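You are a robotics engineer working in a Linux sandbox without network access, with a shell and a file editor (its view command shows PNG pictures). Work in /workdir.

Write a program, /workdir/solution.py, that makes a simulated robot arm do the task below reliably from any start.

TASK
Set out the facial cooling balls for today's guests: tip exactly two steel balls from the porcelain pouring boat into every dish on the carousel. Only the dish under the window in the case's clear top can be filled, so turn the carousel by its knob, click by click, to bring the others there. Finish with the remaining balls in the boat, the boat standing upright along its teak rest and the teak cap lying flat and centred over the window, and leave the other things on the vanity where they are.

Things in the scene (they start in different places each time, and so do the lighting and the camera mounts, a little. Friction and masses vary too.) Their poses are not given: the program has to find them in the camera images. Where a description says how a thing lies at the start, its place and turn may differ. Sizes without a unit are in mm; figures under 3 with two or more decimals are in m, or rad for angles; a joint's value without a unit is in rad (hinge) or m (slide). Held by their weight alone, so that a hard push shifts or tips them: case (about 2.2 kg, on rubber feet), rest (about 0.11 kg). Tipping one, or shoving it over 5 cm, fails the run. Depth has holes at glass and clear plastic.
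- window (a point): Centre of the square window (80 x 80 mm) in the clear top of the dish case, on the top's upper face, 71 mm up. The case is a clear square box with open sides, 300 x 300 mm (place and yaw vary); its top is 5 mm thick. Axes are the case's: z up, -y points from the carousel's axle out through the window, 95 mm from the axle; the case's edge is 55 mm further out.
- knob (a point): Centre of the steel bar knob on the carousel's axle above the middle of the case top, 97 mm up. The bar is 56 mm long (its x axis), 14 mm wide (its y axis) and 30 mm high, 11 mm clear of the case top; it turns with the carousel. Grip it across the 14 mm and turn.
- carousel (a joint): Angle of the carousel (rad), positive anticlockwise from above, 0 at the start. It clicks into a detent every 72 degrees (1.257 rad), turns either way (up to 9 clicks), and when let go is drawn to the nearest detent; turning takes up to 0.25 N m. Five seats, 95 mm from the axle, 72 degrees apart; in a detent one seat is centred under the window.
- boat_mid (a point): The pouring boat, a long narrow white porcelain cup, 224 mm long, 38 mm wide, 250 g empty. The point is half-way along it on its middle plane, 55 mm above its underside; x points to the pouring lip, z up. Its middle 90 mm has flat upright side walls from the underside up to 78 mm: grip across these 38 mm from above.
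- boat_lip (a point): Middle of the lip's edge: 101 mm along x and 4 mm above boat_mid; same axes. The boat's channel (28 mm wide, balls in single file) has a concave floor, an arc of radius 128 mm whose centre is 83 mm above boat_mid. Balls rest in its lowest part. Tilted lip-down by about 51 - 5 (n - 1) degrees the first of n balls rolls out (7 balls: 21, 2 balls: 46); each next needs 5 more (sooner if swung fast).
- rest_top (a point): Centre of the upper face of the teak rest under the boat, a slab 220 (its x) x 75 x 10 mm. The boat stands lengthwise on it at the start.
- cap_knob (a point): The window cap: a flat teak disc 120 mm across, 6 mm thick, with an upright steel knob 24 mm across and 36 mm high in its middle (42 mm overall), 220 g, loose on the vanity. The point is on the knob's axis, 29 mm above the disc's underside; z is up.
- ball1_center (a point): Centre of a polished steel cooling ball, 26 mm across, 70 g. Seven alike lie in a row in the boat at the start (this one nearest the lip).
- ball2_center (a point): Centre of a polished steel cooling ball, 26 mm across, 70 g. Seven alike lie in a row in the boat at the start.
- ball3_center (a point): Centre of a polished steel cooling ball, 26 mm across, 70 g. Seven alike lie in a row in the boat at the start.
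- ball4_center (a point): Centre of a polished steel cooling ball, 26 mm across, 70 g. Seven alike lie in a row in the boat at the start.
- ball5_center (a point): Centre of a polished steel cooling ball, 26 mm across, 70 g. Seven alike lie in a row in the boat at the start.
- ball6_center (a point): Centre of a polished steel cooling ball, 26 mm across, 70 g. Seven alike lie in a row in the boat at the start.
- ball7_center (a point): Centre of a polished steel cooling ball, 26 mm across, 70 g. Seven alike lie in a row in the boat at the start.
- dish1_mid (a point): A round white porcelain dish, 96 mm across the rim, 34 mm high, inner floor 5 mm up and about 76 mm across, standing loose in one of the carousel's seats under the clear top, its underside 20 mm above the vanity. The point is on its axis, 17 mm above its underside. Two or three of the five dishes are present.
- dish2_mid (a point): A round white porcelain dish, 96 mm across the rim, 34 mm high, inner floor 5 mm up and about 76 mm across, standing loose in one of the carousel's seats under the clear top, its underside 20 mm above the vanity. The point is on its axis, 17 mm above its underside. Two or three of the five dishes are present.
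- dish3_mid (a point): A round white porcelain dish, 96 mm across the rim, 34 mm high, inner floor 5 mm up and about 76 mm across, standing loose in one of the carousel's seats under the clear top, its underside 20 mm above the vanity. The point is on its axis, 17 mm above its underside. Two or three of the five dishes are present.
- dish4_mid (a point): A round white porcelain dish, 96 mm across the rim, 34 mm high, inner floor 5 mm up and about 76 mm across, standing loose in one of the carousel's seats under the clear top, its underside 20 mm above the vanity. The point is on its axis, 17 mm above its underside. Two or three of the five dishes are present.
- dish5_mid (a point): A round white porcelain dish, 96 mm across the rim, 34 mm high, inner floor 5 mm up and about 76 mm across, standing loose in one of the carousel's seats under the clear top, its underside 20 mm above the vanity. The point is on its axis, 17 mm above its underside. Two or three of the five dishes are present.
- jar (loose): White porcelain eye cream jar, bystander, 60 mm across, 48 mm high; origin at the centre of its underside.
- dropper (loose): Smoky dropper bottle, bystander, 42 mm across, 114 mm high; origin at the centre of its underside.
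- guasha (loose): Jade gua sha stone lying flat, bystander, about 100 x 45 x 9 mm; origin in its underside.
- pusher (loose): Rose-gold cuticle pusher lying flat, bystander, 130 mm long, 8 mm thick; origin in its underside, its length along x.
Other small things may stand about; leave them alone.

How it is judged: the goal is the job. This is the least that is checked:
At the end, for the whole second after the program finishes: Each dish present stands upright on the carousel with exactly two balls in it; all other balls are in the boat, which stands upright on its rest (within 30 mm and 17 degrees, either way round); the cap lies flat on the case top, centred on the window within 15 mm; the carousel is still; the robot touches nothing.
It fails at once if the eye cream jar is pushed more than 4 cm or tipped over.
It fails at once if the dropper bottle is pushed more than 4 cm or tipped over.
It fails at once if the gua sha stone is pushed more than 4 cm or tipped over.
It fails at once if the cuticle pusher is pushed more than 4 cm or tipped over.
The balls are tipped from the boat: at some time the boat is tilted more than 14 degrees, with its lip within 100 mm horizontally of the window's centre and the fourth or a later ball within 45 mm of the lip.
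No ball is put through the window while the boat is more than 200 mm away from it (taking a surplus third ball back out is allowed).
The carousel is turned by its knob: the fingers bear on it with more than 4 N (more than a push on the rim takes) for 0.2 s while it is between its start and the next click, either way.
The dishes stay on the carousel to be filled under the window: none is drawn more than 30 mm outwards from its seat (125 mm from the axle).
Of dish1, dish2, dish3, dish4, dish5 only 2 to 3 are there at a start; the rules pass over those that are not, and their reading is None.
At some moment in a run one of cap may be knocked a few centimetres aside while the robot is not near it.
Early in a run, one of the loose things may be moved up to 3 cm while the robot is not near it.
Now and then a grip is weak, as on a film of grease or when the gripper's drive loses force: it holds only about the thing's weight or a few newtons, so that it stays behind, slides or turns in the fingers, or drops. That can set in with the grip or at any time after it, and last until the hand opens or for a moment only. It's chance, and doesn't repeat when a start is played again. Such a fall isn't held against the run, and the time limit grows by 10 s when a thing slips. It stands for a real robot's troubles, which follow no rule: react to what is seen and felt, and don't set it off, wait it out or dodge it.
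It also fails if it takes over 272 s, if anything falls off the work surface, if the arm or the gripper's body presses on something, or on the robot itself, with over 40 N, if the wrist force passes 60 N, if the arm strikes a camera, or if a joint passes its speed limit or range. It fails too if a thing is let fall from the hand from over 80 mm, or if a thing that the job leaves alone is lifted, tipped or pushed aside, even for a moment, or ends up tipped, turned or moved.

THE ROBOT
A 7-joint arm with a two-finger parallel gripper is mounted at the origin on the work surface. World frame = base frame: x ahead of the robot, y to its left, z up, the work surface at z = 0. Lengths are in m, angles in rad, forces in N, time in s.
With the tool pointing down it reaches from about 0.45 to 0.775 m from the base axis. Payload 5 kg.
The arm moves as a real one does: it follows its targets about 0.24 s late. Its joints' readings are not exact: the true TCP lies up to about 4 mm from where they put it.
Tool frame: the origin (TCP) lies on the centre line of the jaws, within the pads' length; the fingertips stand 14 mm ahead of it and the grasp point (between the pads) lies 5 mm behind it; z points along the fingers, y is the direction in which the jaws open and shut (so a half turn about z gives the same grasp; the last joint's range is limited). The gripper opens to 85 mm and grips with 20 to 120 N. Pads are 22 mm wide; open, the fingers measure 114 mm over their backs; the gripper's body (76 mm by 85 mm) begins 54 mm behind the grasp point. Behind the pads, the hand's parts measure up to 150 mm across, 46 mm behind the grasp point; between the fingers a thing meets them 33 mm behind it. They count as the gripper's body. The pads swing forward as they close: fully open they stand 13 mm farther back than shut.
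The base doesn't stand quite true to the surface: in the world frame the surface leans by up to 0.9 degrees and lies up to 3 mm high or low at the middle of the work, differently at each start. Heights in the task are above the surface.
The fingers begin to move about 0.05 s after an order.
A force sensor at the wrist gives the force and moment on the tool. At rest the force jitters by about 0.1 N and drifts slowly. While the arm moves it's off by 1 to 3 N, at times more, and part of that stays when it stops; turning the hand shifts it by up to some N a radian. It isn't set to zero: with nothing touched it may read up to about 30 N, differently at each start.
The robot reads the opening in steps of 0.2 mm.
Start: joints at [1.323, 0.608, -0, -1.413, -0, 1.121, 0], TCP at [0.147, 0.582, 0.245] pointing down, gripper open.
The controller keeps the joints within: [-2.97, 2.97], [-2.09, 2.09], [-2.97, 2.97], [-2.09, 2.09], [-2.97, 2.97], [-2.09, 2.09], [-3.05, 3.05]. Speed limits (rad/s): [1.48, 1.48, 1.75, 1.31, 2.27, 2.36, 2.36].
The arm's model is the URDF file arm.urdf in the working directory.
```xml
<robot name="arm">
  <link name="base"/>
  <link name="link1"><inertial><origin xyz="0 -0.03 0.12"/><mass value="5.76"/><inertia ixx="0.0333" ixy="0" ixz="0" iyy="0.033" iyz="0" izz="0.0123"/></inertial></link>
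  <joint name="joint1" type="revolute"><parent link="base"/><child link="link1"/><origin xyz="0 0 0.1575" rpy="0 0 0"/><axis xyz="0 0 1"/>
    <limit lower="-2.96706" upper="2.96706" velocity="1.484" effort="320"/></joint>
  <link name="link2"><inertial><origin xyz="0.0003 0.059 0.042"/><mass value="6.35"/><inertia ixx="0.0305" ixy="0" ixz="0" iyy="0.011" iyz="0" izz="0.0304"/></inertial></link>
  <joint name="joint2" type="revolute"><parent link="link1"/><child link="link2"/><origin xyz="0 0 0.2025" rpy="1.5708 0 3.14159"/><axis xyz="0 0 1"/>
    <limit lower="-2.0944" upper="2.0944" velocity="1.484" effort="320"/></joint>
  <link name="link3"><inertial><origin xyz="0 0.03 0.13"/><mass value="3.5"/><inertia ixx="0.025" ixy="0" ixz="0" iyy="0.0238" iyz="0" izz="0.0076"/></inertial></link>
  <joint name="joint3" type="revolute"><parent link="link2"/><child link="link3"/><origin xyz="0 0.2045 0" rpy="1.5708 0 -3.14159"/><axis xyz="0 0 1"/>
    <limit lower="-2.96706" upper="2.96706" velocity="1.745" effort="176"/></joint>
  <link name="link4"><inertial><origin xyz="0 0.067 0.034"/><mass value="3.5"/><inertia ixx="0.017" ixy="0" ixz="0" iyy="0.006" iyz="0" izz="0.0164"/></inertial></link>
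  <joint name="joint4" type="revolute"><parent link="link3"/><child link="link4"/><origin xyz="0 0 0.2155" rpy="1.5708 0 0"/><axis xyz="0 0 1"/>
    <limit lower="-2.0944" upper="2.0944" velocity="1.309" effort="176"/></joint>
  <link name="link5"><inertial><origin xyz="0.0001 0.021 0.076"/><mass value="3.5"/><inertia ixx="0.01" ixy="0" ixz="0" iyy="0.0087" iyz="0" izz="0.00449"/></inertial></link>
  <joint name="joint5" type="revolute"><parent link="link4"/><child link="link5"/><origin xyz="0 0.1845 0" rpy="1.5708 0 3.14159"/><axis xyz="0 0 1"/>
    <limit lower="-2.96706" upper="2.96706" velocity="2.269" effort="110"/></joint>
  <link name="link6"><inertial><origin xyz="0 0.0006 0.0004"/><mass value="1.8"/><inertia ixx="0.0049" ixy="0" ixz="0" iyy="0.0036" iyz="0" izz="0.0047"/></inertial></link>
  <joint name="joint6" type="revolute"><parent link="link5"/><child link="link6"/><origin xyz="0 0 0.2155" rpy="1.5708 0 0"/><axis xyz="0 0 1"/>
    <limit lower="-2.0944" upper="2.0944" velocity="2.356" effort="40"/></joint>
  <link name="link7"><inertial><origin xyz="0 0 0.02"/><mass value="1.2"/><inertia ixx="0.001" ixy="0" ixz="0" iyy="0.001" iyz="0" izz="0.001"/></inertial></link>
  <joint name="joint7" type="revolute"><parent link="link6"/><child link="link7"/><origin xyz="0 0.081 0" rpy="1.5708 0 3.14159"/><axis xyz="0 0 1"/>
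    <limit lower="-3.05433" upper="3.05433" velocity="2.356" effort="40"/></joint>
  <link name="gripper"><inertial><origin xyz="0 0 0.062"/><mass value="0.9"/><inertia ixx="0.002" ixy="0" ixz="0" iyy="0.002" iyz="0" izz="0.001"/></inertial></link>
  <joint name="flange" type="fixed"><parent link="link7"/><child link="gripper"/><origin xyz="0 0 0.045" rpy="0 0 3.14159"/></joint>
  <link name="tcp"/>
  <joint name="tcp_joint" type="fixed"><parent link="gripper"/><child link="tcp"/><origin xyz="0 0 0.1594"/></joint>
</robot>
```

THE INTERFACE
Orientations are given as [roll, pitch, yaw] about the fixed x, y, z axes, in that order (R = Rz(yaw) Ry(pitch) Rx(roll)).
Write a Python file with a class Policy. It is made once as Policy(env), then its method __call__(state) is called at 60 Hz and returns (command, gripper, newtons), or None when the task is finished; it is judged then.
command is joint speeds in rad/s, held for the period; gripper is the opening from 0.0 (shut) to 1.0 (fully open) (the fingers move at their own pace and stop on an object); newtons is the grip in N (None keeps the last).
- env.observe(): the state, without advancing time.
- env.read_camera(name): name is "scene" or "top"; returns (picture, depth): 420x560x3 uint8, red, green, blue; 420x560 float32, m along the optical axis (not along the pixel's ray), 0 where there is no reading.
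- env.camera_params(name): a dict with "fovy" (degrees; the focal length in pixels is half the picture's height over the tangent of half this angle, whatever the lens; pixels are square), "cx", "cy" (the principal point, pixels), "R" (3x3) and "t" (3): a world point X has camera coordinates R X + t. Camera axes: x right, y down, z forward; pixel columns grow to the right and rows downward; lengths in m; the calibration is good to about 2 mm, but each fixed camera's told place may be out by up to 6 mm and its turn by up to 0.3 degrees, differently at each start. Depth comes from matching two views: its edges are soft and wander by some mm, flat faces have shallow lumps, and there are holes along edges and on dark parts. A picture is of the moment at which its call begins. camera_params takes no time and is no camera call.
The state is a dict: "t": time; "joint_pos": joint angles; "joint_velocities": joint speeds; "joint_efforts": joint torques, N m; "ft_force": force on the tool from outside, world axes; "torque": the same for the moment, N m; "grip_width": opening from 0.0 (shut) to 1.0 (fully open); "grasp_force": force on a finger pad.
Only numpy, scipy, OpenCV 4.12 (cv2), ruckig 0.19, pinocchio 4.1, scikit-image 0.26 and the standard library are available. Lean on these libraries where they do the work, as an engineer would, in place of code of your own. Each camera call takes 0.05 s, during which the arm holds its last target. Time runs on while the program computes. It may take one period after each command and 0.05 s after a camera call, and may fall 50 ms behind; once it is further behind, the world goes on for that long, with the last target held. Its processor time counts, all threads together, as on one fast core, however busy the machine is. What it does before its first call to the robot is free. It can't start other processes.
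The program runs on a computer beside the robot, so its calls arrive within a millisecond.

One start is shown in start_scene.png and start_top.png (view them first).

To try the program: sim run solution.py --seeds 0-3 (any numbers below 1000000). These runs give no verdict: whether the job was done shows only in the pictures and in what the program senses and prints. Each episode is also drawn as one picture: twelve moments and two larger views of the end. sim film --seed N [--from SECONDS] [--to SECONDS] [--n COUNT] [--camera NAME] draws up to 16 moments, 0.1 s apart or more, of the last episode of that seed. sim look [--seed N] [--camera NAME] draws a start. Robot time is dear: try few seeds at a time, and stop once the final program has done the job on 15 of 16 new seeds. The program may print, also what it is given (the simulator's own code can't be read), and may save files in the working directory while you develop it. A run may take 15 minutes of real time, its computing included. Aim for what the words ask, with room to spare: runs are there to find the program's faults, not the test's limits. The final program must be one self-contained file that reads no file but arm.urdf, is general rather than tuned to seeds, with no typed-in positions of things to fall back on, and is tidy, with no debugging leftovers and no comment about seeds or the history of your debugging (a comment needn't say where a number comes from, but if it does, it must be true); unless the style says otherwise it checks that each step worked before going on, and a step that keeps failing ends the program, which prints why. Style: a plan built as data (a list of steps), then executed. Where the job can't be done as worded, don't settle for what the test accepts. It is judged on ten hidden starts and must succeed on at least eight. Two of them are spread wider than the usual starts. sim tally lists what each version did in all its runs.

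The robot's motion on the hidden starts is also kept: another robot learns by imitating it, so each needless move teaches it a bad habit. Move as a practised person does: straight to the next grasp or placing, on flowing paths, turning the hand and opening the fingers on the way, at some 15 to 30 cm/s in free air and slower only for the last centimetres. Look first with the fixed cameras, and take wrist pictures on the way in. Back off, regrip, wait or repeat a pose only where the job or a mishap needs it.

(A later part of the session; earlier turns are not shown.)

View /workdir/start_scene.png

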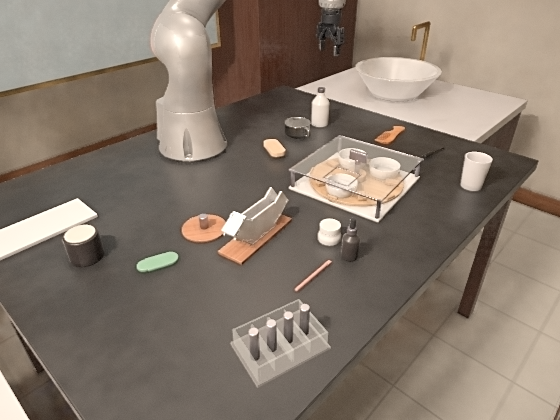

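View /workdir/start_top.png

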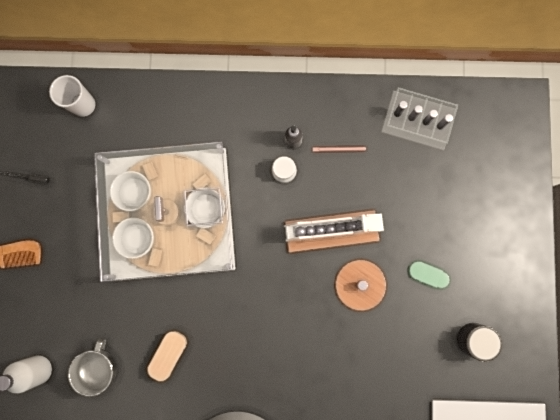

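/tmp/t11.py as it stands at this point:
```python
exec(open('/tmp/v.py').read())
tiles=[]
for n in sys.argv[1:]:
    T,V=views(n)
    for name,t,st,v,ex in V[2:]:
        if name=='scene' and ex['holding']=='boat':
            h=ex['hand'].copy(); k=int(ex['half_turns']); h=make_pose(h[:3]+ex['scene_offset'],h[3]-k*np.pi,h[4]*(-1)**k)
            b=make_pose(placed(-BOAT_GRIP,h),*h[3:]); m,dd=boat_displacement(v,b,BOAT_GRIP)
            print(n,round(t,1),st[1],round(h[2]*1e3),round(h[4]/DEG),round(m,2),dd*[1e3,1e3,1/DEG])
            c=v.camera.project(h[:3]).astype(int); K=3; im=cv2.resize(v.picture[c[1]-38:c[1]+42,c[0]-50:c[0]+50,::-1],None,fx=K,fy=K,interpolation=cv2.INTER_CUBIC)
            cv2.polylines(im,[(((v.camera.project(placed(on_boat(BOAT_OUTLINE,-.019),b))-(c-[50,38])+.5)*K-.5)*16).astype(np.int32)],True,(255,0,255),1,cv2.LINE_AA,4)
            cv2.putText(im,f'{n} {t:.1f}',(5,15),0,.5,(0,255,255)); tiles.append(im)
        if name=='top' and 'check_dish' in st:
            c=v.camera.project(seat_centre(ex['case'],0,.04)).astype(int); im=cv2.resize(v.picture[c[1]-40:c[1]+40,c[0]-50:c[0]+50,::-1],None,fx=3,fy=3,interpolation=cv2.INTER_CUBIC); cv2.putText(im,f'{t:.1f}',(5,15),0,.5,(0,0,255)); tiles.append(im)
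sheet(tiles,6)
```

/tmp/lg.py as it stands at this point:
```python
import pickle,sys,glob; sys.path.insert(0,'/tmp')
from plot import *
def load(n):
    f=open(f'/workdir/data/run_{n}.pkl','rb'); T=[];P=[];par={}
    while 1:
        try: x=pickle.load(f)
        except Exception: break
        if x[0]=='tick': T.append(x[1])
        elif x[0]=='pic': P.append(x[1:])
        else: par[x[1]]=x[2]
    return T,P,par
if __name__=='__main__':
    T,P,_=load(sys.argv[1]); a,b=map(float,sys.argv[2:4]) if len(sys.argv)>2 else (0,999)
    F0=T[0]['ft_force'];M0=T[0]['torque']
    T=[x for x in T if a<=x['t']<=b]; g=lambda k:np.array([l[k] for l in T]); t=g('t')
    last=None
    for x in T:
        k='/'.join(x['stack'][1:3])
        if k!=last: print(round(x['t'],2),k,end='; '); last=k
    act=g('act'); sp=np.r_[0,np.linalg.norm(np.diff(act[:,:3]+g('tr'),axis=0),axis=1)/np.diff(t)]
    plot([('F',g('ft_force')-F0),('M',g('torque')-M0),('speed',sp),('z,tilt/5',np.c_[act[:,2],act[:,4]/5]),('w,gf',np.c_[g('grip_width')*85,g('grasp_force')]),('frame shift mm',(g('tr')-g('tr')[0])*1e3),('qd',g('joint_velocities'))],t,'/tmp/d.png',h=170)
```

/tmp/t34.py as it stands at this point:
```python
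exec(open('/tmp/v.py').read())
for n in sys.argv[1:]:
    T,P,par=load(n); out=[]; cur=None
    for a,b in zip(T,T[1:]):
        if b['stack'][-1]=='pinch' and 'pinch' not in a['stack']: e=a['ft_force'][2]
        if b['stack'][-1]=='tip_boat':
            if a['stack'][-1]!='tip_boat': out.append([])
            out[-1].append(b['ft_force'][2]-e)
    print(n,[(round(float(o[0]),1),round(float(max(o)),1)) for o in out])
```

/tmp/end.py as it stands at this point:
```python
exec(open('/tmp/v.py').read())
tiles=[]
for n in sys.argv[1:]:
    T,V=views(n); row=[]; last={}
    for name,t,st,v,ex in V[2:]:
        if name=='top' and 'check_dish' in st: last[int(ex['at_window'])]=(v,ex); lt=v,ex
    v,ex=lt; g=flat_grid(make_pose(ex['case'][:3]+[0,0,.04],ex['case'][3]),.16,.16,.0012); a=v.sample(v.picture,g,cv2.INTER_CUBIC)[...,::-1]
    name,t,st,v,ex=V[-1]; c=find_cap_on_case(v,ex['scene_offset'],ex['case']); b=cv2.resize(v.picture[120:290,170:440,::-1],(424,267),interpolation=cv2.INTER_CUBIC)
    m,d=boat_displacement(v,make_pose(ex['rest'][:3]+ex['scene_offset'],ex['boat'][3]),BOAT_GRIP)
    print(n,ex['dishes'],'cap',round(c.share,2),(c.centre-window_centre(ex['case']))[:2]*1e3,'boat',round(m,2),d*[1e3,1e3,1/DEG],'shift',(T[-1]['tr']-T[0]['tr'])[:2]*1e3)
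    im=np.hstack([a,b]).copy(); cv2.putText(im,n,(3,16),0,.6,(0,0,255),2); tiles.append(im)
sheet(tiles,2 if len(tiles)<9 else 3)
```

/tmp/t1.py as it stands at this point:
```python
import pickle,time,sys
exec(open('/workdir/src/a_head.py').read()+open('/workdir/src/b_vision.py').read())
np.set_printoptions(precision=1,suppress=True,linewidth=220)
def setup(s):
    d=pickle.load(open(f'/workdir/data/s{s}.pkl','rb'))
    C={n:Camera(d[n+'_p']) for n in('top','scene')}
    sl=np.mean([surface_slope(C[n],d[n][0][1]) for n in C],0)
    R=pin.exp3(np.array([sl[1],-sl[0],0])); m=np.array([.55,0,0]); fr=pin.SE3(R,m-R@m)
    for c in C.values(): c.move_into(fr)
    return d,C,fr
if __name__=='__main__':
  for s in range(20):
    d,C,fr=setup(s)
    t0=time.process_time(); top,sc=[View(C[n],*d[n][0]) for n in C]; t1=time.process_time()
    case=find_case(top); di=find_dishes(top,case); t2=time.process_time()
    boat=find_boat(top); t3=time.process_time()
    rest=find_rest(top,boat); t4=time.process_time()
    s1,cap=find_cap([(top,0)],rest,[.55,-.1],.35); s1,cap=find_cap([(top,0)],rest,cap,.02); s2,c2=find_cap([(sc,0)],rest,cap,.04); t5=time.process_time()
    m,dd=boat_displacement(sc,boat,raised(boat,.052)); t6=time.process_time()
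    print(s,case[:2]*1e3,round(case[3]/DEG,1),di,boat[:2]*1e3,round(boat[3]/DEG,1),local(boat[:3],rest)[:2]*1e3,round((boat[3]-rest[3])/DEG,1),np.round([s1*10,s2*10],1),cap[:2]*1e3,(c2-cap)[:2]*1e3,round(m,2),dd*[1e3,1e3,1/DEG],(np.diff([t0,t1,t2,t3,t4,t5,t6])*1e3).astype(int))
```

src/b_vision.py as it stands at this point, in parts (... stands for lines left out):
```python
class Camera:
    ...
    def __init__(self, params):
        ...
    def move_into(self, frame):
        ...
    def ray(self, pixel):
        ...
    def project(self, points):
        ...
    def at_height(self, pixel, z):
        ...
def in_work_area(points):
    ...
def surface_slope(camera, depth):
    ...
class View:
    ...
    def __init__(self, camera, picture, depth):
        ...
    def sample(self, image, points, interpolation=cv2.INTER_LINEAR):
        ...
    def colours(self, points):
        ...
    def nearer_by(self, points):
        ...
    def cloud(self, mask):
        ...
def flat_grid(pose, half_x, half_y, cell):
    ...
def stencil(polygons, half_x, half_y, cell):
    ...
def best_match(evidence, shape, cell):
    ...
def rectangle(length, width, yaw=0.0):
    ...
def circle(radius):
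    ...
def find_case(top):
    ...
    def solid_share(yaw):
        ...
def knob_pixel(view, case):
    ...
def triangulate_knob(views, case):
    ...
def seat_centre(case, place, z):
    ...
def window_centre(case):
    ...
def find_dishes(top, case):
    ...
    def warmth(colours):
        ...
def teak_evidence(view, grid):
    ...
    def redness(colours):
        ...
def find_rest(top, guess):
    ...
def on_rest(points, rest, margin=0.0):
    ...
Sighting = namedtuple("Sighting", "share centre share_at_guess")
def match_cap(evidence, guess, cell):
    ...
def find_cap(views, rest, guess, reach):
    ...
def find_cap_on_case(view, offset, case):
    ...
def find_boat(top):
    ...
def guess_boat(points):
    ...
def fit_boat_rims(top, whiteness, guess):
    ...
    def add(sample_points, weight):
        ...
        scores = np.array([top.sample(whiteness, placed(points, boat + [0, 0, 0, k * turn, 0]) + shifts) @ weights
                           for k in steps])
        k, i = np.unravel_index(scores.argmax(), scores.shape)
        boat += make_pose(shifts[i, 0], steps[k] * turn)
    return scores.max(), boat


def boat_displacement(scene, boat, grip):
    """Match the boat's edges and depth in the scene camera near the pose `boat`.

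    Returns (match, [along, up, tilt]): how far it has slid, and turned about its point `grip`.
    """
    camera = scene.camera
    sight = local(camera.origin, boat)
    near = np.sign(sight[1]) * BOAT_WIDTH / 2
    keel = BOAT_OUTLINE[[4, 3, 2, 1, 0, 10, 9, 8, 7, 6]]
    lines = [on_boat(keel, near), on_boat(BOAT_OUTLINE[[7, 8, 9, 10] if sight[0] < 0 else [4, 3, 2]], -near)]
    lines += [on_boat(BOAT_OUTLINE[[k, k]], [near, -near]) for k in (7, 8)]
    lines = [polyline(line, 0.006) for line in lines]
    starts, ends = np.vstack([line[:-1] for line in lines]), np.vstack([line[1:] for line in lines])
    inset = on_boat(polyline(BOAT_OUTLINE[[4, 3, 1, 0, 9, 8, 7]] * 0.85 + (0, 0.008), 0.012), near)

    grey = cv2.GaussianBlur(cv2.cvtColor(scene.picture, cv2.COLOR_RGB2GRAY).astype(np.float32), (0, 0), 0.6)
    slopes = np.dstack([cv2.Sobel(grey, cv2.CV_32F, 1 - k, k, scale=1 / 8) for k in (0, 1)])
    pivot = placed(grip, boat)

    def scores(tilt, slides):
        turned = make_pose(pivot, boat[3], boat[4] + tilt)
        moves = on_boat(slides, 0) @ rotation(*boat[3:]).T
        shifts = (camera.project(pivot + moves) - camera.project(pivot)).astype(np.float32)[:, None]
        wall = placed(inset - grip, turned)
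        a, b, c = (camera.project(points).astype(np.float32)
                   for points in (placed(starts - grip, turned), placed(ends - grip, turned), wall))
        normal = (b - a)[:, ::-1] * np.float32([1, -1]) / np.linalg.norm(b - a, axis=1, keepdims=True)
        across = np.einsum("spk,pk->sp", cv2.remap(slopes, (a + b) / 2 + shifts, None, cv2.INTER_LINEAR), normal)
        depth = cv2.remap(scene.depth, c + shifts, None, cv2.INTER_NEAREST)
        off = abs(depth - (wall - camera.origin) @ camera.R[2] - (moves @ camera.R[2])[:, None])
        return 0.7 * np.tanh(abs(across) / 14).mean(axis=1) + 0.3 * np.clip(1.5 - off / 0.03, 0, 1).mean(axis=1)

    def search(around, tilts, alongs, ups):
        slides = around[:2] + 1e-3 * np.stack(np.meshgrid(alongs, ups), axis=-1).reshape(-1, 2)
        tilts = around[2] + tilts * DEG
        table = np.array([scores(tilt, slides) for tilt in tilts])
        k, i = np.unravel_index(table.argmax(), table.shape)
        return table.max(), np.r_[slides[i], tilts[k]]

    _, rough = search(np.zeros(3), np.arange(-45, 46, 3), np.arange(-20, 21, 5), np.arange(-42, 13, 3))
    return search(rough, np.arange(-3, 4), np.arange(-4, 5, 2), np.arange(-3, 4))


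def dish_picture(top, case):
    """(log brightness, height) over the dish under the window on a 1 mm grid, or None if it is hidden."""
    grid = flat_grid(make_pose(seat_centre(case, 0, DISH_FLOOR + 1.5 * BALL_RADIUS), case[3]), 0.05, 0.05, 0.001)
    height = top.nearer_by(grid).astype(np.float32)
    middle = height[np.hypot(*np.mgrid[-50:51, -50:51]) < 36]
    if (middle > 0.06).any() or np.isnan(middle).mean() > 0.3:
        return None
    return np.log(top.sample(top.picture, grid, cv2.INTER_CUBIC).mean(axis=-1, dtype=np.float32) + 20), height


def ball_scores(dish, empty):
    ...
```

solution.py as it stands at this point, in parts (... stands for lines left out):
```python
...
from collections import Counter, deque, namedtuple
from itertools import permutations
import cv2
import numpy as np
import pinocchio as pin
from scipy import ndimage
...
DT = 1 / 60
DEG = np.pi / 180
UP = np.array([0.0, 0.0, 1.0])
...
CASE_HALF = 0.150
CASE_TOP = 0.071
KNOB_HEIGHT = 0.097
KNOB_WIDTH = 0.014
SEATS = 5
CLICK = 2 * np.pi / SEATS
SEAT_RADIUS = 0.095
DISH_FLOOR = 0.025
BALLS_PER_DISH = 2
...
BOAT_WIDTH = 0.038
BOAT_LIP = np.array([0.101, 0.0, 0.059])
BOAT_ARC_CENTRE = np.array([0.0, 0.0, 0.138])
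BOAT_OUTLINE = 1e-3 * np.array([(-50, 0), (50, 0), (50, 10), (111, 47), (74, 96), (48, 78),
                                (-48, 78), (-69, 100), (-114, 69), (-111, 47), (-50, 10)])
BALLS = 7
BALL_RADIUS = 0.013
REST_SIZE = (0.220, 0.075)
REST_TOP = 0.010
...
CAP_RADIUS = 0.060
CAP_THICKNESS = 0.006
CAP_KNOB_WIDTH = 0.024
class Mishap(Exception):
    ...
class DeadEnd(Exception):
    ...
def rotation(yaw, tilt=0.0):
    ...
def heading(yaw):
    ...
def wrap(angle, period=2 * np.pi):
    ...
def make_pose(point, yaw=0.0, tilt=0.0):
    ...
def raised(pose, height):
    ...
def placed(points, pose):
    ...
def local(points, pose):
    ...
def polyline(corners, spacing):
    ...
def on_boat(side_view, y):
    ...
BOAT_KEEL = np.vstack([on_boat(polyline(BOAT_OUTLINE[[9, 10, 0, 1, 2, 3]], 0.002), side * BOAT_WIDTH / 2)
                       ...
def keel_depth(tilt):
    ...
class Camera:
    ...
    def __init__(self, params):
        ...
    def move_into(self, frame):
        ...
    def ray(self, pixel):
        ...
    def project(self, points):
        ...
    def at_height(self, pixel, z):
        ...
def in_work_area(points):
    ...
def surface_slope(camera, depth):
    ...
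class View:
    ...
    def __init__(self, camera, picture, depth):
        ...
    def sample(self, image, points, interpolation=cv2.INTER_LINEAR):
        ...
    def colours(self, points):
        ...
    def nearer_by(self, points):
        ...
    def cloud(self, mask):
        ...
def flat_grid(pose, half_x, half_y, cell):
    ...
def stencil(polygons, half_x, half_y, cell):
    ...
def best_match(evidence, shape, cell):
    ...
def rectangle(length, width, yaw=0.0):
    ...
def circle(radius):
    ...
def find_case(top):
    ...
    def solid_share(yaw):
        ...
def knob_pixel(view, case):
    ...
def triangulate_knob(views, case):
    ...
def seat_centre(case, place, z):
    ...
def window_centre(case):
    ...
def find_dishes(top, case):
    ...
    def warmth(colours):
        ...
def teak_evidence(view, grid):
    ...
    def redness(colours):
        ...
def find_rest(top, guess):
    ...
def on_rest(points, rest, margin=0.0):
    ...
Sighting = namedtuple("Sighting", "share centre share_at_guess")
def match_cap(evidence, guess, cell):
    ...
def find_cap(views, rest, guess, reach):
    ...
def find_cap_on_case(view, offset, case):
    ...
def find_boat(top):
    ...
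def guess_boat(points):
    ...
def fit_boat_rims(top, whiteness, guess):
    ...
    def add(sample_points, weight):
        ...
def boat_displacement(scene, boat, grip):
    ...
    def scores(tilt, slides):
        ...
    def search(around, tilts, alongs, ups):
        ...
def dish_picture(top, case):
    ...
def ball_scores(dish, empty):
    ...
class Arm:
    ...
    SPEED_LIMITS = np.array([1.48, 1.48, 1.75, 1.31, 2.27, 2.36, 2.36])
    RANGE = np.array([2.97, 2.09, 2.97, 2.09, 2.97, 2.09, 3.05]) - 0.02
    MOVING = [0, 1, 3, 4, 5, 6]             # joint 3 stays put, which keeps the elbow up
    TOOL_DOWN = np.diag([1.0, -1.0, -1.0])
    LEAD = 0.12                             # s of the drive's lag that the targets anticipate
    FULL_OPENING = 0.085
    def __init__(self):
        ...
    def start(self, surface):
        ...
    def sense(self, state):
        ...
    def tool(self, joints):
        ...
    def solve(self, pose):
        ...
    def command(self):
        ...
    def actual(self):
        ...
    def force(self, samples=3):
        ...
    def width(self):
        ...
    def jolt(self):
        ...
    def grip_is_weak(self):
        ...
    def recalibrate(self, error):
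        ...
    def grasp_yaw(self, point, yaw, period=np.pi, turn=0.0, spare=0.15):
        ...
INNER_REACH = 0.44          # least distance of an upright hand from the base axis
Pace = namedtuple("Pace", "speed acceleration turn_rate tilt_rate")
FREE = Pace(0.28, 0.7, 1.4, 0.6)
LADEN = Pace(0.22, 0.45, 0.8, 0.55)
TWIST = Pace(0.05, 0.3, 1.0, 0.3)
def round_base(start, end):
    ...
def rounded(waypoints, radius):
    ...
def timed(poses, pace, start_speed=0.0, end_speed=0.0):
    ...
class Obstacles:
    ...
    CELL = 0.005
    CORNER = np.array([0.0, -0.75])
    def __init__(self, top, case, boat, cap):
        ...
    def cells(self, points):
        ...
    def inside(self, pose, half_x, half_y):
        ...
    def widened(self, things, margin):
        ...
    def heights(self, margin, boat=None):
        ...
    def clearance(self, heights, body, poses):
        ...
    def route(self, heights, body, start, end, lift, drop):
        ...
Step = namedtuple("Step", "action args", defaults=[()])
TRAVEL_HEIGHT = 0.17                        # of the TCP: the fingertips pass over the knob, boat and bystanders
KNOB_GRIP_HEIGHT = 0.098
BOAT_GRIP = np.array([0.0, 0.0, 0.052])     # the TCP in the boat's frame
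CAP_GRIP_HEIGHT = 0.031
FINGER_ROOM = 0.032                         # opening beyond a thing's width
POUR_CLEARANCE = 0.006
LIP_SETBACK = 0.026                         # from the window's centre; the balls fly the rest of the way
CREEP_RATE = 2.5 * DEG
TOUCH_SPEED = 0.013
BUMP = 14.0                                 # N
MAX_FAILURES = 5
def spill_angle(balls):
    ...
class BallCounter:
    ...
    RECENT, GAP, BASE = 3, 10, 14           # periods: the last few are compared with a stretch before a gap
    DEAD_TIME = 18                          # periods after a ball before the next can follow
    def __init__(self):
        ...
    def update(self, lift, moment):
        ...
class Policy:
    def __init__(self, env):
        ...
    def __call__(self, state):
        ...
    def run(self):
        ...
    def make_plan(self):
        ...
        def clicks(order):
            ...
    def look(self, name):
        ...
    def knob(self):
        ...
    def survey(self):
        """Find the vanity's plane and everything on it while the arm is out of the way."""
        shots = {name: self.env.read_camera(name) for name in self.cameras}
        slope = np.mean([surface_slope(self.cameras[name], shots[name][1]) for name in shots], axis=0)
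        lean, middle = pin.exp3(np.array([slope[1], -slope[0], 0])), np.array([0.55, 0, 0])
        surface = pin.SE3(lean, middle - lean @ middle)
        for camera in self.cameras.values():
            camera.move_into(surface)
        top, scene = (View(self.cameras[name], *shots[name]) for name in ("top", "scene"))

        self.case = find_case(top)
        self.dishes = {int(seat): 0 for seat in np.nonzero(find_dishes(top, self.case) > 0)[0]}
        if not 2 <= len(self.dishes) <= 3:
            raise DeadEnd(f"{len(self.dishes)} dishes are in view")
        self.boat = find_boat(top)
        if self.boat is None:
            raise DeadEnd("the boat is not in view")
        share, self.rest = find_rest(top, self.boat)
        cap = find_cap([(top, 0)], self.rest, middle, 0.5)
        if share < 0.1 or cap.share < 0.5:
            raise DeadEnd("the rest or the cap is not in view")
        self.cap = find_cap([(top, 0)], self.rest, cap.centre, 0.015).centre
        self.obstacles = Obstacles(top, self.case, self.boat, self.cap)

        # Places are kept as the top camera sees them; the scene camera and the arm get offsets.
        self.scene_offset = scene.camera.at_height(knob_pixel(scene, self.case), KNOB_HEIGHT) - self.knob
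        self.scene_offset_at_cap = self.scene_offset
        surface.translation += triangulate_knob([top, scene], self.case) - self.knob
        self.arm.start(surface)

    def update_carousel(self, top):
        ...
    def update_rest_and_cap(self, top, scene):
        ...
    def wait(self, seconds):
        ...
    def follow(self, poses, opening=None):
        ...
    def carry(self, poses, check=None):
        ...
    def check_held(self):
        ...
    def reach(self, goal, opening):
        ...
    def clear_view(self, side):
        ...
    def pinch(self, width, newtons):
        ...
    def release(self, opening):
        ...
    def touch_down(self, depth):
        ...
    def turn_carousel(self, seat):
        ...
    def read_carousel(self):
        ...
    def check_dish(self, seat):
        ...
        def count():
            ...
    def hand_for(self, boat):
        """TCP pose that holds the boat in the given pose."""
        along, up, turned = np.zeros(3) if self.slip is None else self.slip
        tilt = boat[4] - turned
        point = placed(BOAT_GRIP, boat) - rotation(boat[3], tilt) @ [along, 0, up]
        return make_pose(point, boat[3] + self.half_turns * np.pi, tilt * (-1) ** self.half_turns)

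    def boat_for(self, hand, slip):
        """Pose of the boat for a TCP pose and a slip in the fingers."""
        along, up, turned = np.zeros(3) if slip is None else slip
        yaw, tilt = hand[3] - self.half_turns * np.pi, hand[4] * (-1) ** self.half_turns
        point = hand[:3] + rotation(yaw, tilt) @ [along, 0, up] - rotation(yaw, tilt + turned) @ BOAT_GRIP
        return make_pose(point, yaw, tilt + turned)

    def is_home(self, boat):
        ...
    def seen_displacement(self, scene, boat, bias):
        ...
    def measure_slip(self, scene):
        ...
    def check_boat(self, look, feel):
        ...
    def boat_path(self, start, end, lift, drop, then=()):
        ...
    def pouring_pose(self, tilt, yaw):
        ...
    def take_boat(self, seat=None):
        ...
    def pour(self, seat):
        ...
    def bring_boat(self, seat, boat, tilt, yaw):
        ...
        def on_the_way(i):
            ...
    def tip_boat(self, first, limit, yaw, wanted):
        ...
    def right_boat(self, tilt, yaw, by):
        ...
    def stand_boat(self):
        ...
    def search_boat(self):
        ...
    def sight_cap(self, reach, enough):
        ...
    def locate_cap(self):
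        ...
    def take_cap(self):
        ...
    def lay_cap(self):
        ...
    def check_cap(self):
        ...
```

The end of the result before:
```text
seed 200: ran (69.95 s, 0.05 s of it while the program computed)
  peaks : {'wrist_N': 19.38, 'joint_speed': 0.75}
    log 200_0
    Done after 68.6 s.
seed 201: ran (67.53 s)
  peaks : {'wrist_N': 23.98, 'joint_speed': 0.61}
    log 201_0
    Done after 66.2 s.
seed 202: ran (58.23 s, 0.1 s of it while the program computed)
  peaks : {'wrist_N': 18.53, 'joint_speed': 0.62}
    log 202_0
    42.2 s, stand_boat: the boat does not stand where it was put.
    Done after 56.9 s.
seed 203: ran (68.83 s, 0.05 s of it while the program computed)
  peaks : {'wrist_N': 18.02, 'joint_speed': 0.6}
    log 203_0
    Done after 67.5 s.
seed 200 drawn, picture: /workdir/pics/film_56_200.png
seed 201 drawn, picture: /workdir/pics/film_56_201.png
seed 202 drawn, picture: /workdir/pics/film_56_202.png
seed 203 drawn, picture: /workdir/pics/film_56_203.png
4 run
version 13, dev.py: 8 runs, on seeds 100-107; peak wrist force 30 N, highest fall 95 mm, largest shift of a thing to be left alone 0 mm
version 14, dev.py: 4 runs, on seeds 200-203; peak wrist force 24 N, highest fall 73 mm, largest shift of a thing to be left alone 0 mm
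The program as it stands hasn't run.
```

```bash
cd /workdir && python /tmp/t11.py 202_0; cp /tmp/d.png /tmp/f.png; python /tmp/lg.py 202_0 33 50; cp /tmp/d.png /tmp/e.png; python /tmp/t34.py 200_0 201_0 202_0 203_0; python /tmp/end.py 200_0 201_0 202_0 203_0
```

View /tmp/d.png

View /tmp/e.png

```text
202_0 9.6 take_boat 62 0 0.63 [15.  1.  0.]
202_0 10.1 pour 89 0 0.63 [13.  3.  0.]
202_0 11.7 pour 126 15 0.71 [9. 5. 0.]
202_0 16.7 pour 140 18 0.77 [8. 2. 1.]
202_0 18.6 stand_boat 137 0 0.56 [12.  8. -3.]
202_0 31.8 take_boat 62 0 0.61 [13.  7. -2.]
202_0 32.3 pour 88 0 0.65 [11.  1.  1.]
202_0 34.1 pour 135 25 0.76 [5. 4. 1.]
202_0 38.6 pour 149 27 0.79 [5. 4. 0.]
202_0 40.5 stand_boat 121 0 0.62 [12.  5. -2.]
33.0 pour/bring_boat; 34.15 pour/tip_boat; 38.2 pour/right_boat; 38.6 stand_boat/carry; 41.0 stand_boat/touch_down; 42.02 stand_boat/release; 42.23 search_boat/clear_view; 45.25 search_boat/wait; 45.55 take_cap/reach; 200_0 [(-7.3, -5.7), (-5.6, -4.0), (-3.8, -2.1)]
201_0 [(-7.1, -5.5), (-5.8, -3.9), (-4.3, -3.3)]
202_0 [(-7.3, -5.9), (-6.1, -4.9)]
203_0 [(-7.4, -5.1), (-5.7, -3.5), (-3.7, -2.1)]
200_0 {1: 2, 2: 2, 4: 2} cap 0.96 [-0.5  3.7] boat 0.8 [5. 7. 1.] shift [-0.2  0.3]
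201_0 {0: 2, 2: 2, 4: 2} cap 0.96 [ 1.7 -0.4] boat 0.78 [3. 6. 1.] shift [-3.9 -3.1]
202_0 {2: 2, 4: 2} cap 0.93 [-1.6 -1.1] boat 0.69 [10.  3.  2.] shift [-3.5  2. ]
203_0 {0: 2, 1: 2, 4: 2} cap 0.97 [-3.5 -1. ] boat 0.74 [2. 6. 1.] shift [-1.1 -8.1]
```

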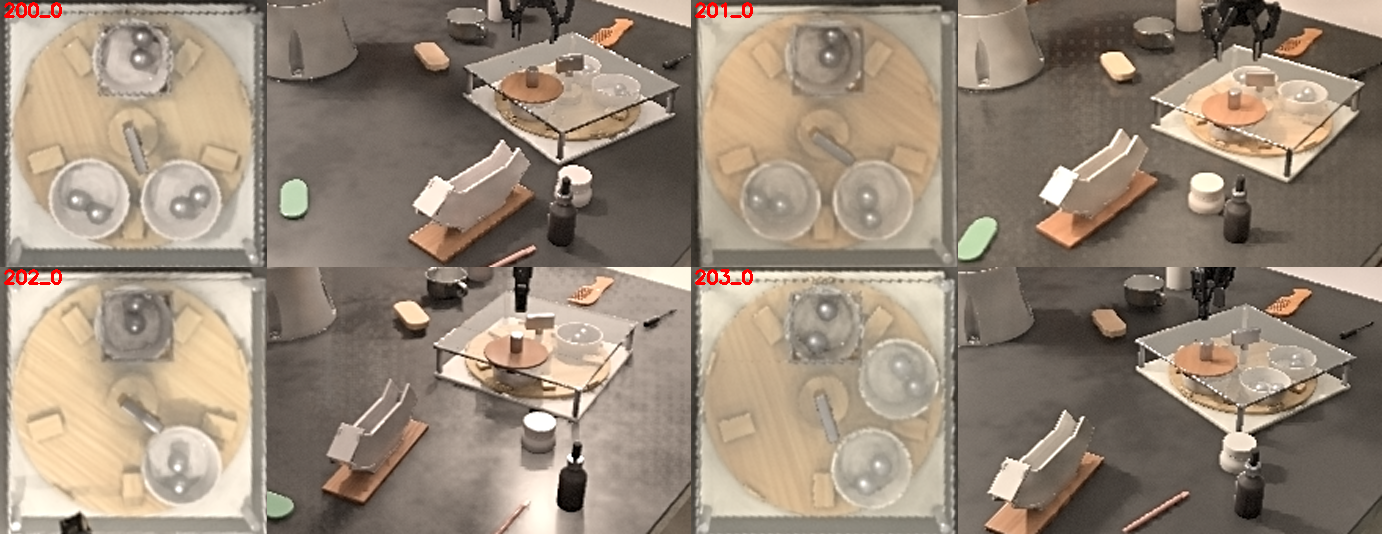

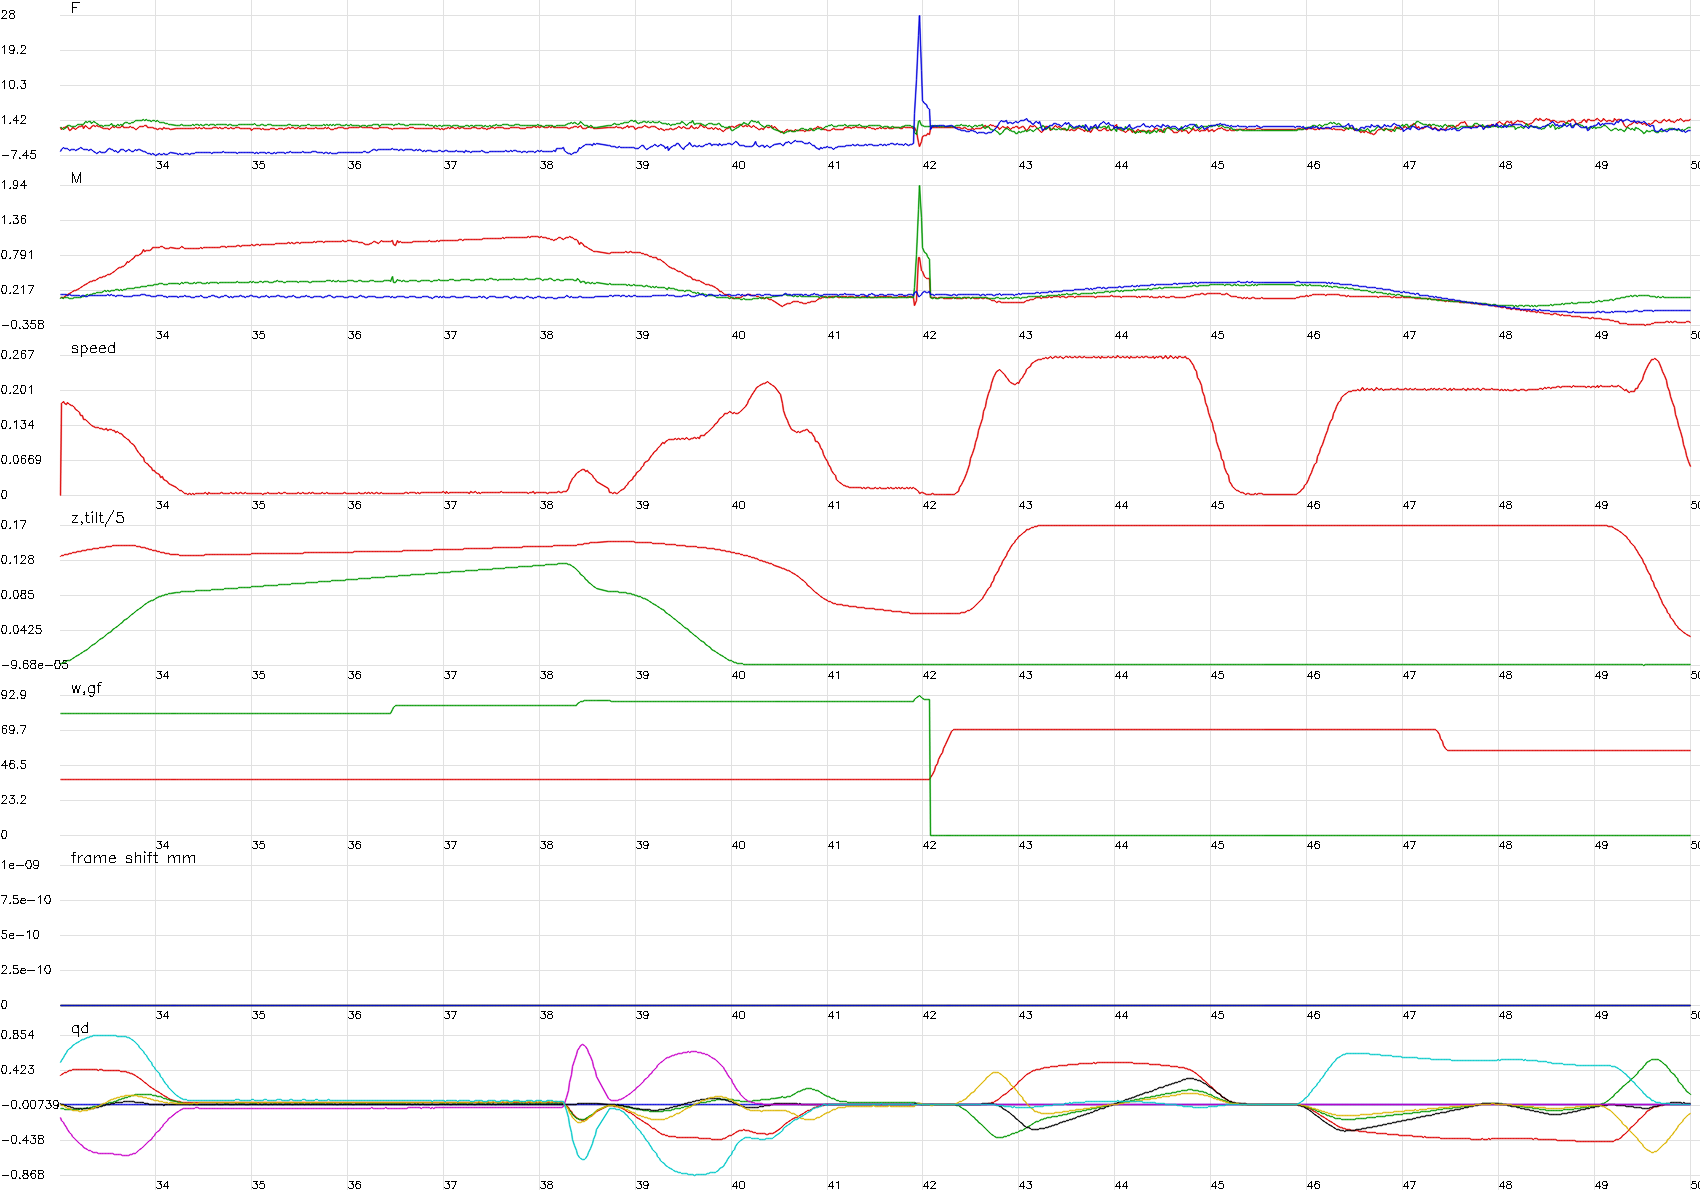

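```bash
cd /workdir && cat > /tmp/t35.py <<'E'
exec(open('/tmp/v.py').read())
tiles=[]
for n in sys.argv[1:]:
    T,V=views(n); out=[]
    for name,t,st,v,ex in V[2:]:
        if name=='scene' and st[-1]=='stand_boat' and ex['holding'] is None or (name=='scene' and 'stand_boat' in st and ex['holding'] is None):
            b=ex['boat']+make_pose(ex['scene_offset']); m,dd=boat_displacement(v,b,BOAT_GRIP); o=(dd-ex['boat_bias'])*[1e3,1e3,1/DEG]
            out.append(f"{t:.0f}s {m:.2f} {o}{'S' if 'slip' in ex else ''}")
            if n=='202_0':
                c=v.camera.project(b[:3]+.05*UP).astype(int); K=6; im=cv2.resize(v.picture[c[1]-48:c[1]+52,c[0]-50:c[0]+50,::-1],None,fx=K,fy=K,interpolation=cv2.INTER_CUBIC)
                near=np.sign(local(v.camera.origin,b)[1])*.019
                cv2.polylines(im,[(((v.camera.project(placed(on_boat(BOAT_OUTLINE,near),b))-(c-[50,48])+.5)*K-.5)*16).astype(np.int32)],True,(255,0,255),1,cv2.LINE_AA,4); tiles.append(im)
    print(n,' | '.join(out))
sheet(tiles,2)
E
python /tmp/t35.py 200_0 201_0 202_0 203_0 100_0 101_0 102_0 103_0 104_0 105_0 106_0 107_0 0_0 18_0 2_0 17_1 13_1
```

View /tmp/d.png

```text
200_0 20s 0.75 [-2.  0.  0.] | 39s 0.75 [-2. -0.  0.] | 61s 0.75 [2. 0. 1.]
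201_0 16s 0.71 [ 0. -1.  1.] | 35s 0.74 [ 0. -1.  1.] | 58s 0.73 [0. 0. 1.]
202_0 20s 0.63 [3. 1. 1.] | 42s 0.63 [  3. -33.  22.]
203_0 17s 0.68 [-1.  1.  2.] | 38s 0.68 [-4.  0.  1.] | 58s 0.68 [1. 0. 0.]
100_0 7s 0.75 [ 2. -1.  1.]S | 19s 0.72 [-2.  4.  1.] | 41s 0.73 [ 1. -4.  1.] | 64s 0.73 [ 0. -1.  1.]
101_0 15s 0.81 [ 0. -1.  1.] | 35s 0.82 [-2.  1.  0.] | 58s 0.81 [ 0. -2.  1.]
102_0 19s 0.81 [ 3. -2.  0.] | 41s 0.80 [ 2. -1.  0.]
103_0 11s 0.70 [ 2. -1.  1.]S | 22s 0.68 [-2.  2.  1.] | 42s 0.69 [1. 2. 1.]
104_0 16s 0.69 [ 0. -3.  1.] | 37s 0.72 [ 8. -4.  1.] | 61s 0.73 [ 3. -2.  1.]
105_0 16s 0.85 [-2.  1.  0.] | 35s 0.85 [0. 0. 0.] | 55s 0.88 [-2.  1.  0.]
106_0 14s 0.76 [-1.  0.  0.] | 33s 0.74 [-1.  0.  1.]
107_0 9s 0.76 [ 0. -6.  0.]S | 20s 0.75 [0. 0. 0.] | 39s 0.74 [0. 1. 0.] | 59s 0.73 [0. 1. 0.]
0_0 11s 0.70 [-7.  2.  3.]S | 23s 0.69 [-3.  0.  3.]S | 38s 0.69 [3. 3. 0.]S
18_0 17s 0.77 [0. 0. 1.]S | 26s 0.76 [ 2. -1.  1.] | 45s 0.76 [ 2. -1.  1.]
2_0 20s 0.71 [0. 0. 0.] | 31s 0.70 [0. 0. 0.] | 46s 0.71 [ 0.  0. -1.]S | 59s 0.72 [0. 0. 0.]
17_1 25s 0.73 [ 2. -6.  2.] | 47s 0.75 [-1.  0.  1.]
13_1 31s 0.72 [0. 0. 1.] | 53s 0.72 [ 1. -3.  1.]
```

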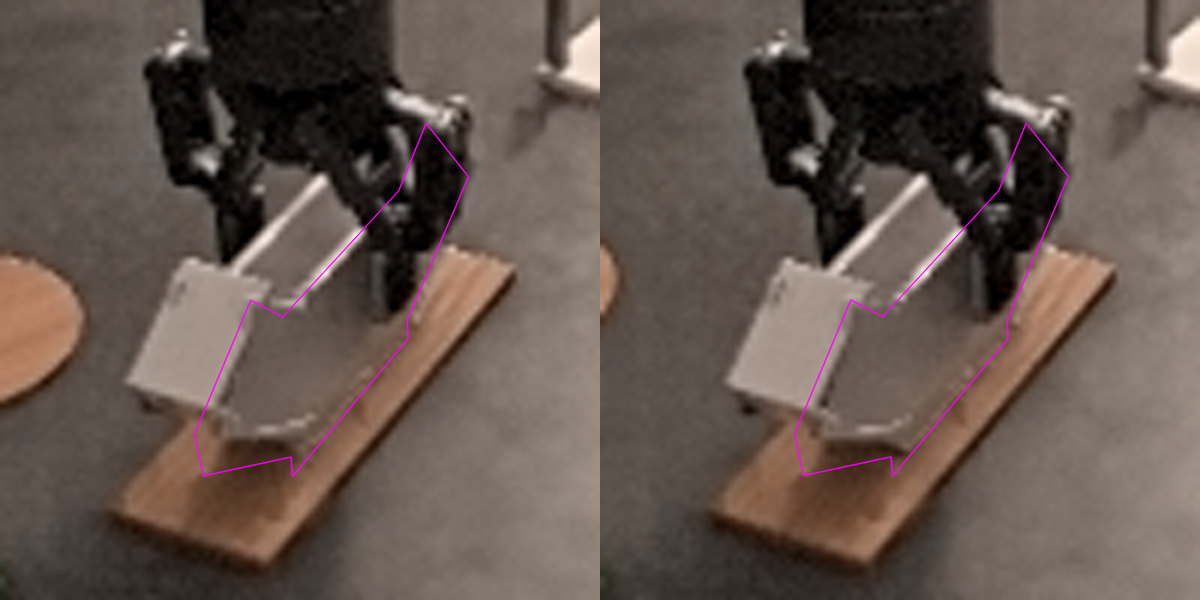

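```bash
cd /workdir && cat > /tmp/t36.py <<'E'
exec(open('/tmp/v.py').read())
src=open('/workdir/src/b_vision.py').read(); f=src[src.index('def boat_displacement'):src.index('def dish_picture')]
f=f[:f.index('    _, rough')]+'''    out=[]
    table=[(search(np.zeros(3), np.array([t]), np.arange(-20, 21, 5), ups),abs(t)<=3 and k==1) for t in np.arange(-45,46,3) for k,ups in enumerate((np.arange(-42,-8,3),np.arange(-6,13,3)))]
    for near in (True,False):
        m,r=max([x for x,n in table if n==near],key=lambda x:x[0]); out.append((m,*search(r, np.arange(-3, 4), np.arange(-4, 5, 2), np.arange(-3, 4))))
    return out
'''
exec(f)
for n in sys.argv[1:]:
    T,V=views(n)
    for name,t,st,v,ex in V[2:]:
        if name!='scene' or 'half_turns' not in ex: continue
        if ex['holding']=='boat':
            h=ex['hand'].copy(); k=int(ex['half_turns']); h=make_pose(h[:3]+ex['scene_offset'],h[3]-k*np.pi,h[4]*(-1)**k); b=make_pose(placed(-BOAT_GRIP,h),*h[3:])
        elif 'stand_boat' in st: b=ex['boat']+make_pose(ex['scene_offset'])
        else: continue
        (r0,m0,d0),(r1,m1,d1)=boat_displacement(v,b,BOAT_GRIP)
        if r1>r0-.03: print(n,round(t,1),st[1],'S' if 'slip' in ex else '-','rough %.2f %.2f diff %.2f fine %.2f %.2f'%(r0,r1,r1-r0,m0,m1),d0*[1e3,1e3,1/DEG],d1*[1e3,1e3,1/DEG])
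E
python /tmp/t36.py 200_0 201_0 202_0 203_0 100_0 101_0 102_0 103_0 104_0 105_0 106_0 107_0 0_0 18_0 2_0 17_1 13_1 1_0 12_1 12_0 10_0 11_0 14_0 15_0 16_0
```

```text
202_0 9.6 take_boat - rough 0.62 0.60 diff -0.01 fine 0.63 0.61 [15.  1.  0.] [ 17. -24.  20.]
202_0 18.6 stand_boat - rough 0.53 0.53 diff -0.00 fine 0.56 0.56 [12.  8. -3.] [17. 15. -8.]
202_0 20.3 stand_boat - rough 0.62 0.61 diff -0.01 fine 0.63 0.61 [15.  2.  1.] [ 15. -25.  21.]
202_0 31.8 take_boat - rough 0.60 0.59 diff -0.01 fine 0.61 0.60 [13.  7. -2.] [ 19. -23.  19.]
202_0 42.2 stand_boat - rough 0.62 0.62 diff 0.00 fine 0.64 0.63 [15.  2.  1.] [ 15. -26.  22.]
203_0 5.8 take_boat - rough 0.65 0.63 diff -0.02 fine 0.67 0.64 [4. 5. 2.] [  2. -20.  22.]
203_0 26.8 take_boat - rough 0.67 0.65 diff -0.02 fine 0.70 0.66 [ 4.  8. -1.] [  0. -20.  20.]
203_0 54.7 pour - rough 0.76 0.77 diff 0.00 fine 0.79 0.79 [4. 1. 5.] [3. 1. 5.]
203_0 57.0 stand_boat - rough 0.63 0.64 diff 0.01 fine 0.65 0.65 [5. 5. 4.] [4. 5. 5.]
203_0 58.5 stand_boat - rough 0.67 0.64 diff -0.03 fine 0.68 0.64 [2. 8. 0.] [ -5. -21.  21.]
103_0 38.4 pour - rough 0.68 0.65 diff -0.03 fine 0.70 0.68 [4. 4. 1.] [3. 0. 3.]
103_0 40.1 stand_boat - rough 0.56 0.54 diff -0.02 fine 0.59 0.57 [ 2. 12. -1.] [1. 6. 3.]
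0_0 11.2 stand_boat S rough 0.66 0.69 diff 0.04 fine 0.70 0.70 [-6. -7.  0.] [-5. -8.  0.]
0_0 11.4 stand_boat S rough 0.67 0.66 diff -0.01 fine 0.70 0.69 [-17.   3.   3.] [-18.   3.   4.]
0_0 13.2 pour - rough 0.70 0.70 diff -0.00 fine 0.71 0.71 [-19.   1.   5.] [-22.   1.   6.]
0_0 21.2 stand_boat S rough 0.65 0.65 diff -0.00 fine 0.67 0.68 [-12.   3.   2.] [-16.   0.   5.]
0_0 34.6 pour - rough 0.74 0.79 diff 0.05 fine 0.79 0.79 [ 0. -2.  6.] [ 0. -3.  7.]
0_0 34.8 stand_boat S rough 0.75 0.79 diff 0.05 fine 0.80 0.80 [ 2. -3.  6.] [ 2. -3.  6.]
0_0 36.9 stand_boat S rough 0.64 0.69 diff 0.04 fine 0.70 0.70 [-5.  2.  6.] [-5.  2.  6.]
18_0 15.7 stand_boat S rough 0.69 0.67 diff -0.02 fine 0.70 0.70 [2. 3. 4.] [2. 3. 4.]
17_1 7.5 stand_boat S rough 0.33 0.49 diff 0.16 fine 0.34 0.52 [15. -9.  5.] [-24. -41. -25.]
13_1 10.9 pour S rough 0.34 0.42 diff 0.08 fine 0.36 0.46 [24. -1. -2.] [ 16. -43.  48.]
13_1 11.2 stand_boat S rough 0.36 0.42 diff 0.06 fine 0.38 0.43 [24. -4.  2.] [ 13. -41.  48.]
12_1 21.0 pour - rough 0.69 0.66 diff -0.02 fine 0.70 0.69 [1. 2. 0.] [ 5.  4. -4.]
12_1 24.2 stand_boat - rough 0.68 0.65 diff -0.02 fine 0.70 0.66 [12.  2.  2.] [  9. -17.  11.]
12_1 36.5 pour - rough 0.66 0.64 diff -0.03 fine 0.67 0.66 [ 3.  4. -1.] [ 4.  7. -3.]
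12_0 45.6 stand_boat S rough 0.70 0.67 diff -0.03 fine 0.72 0.68 [4. 3. 1.] [  0. -18.  17.]
12_0 58.6 stand_boat - rough 0.69 0.68 diff -0.01 fine 0.70 0.68 [0. 2. 3.] [ -1. -20.  18.]
16_0 29.3 pour - rough 0.68 0.66 diff -0.03 fine 0.70 0.69 [8. 1. 3.] [ 1.  6. -5.]
```

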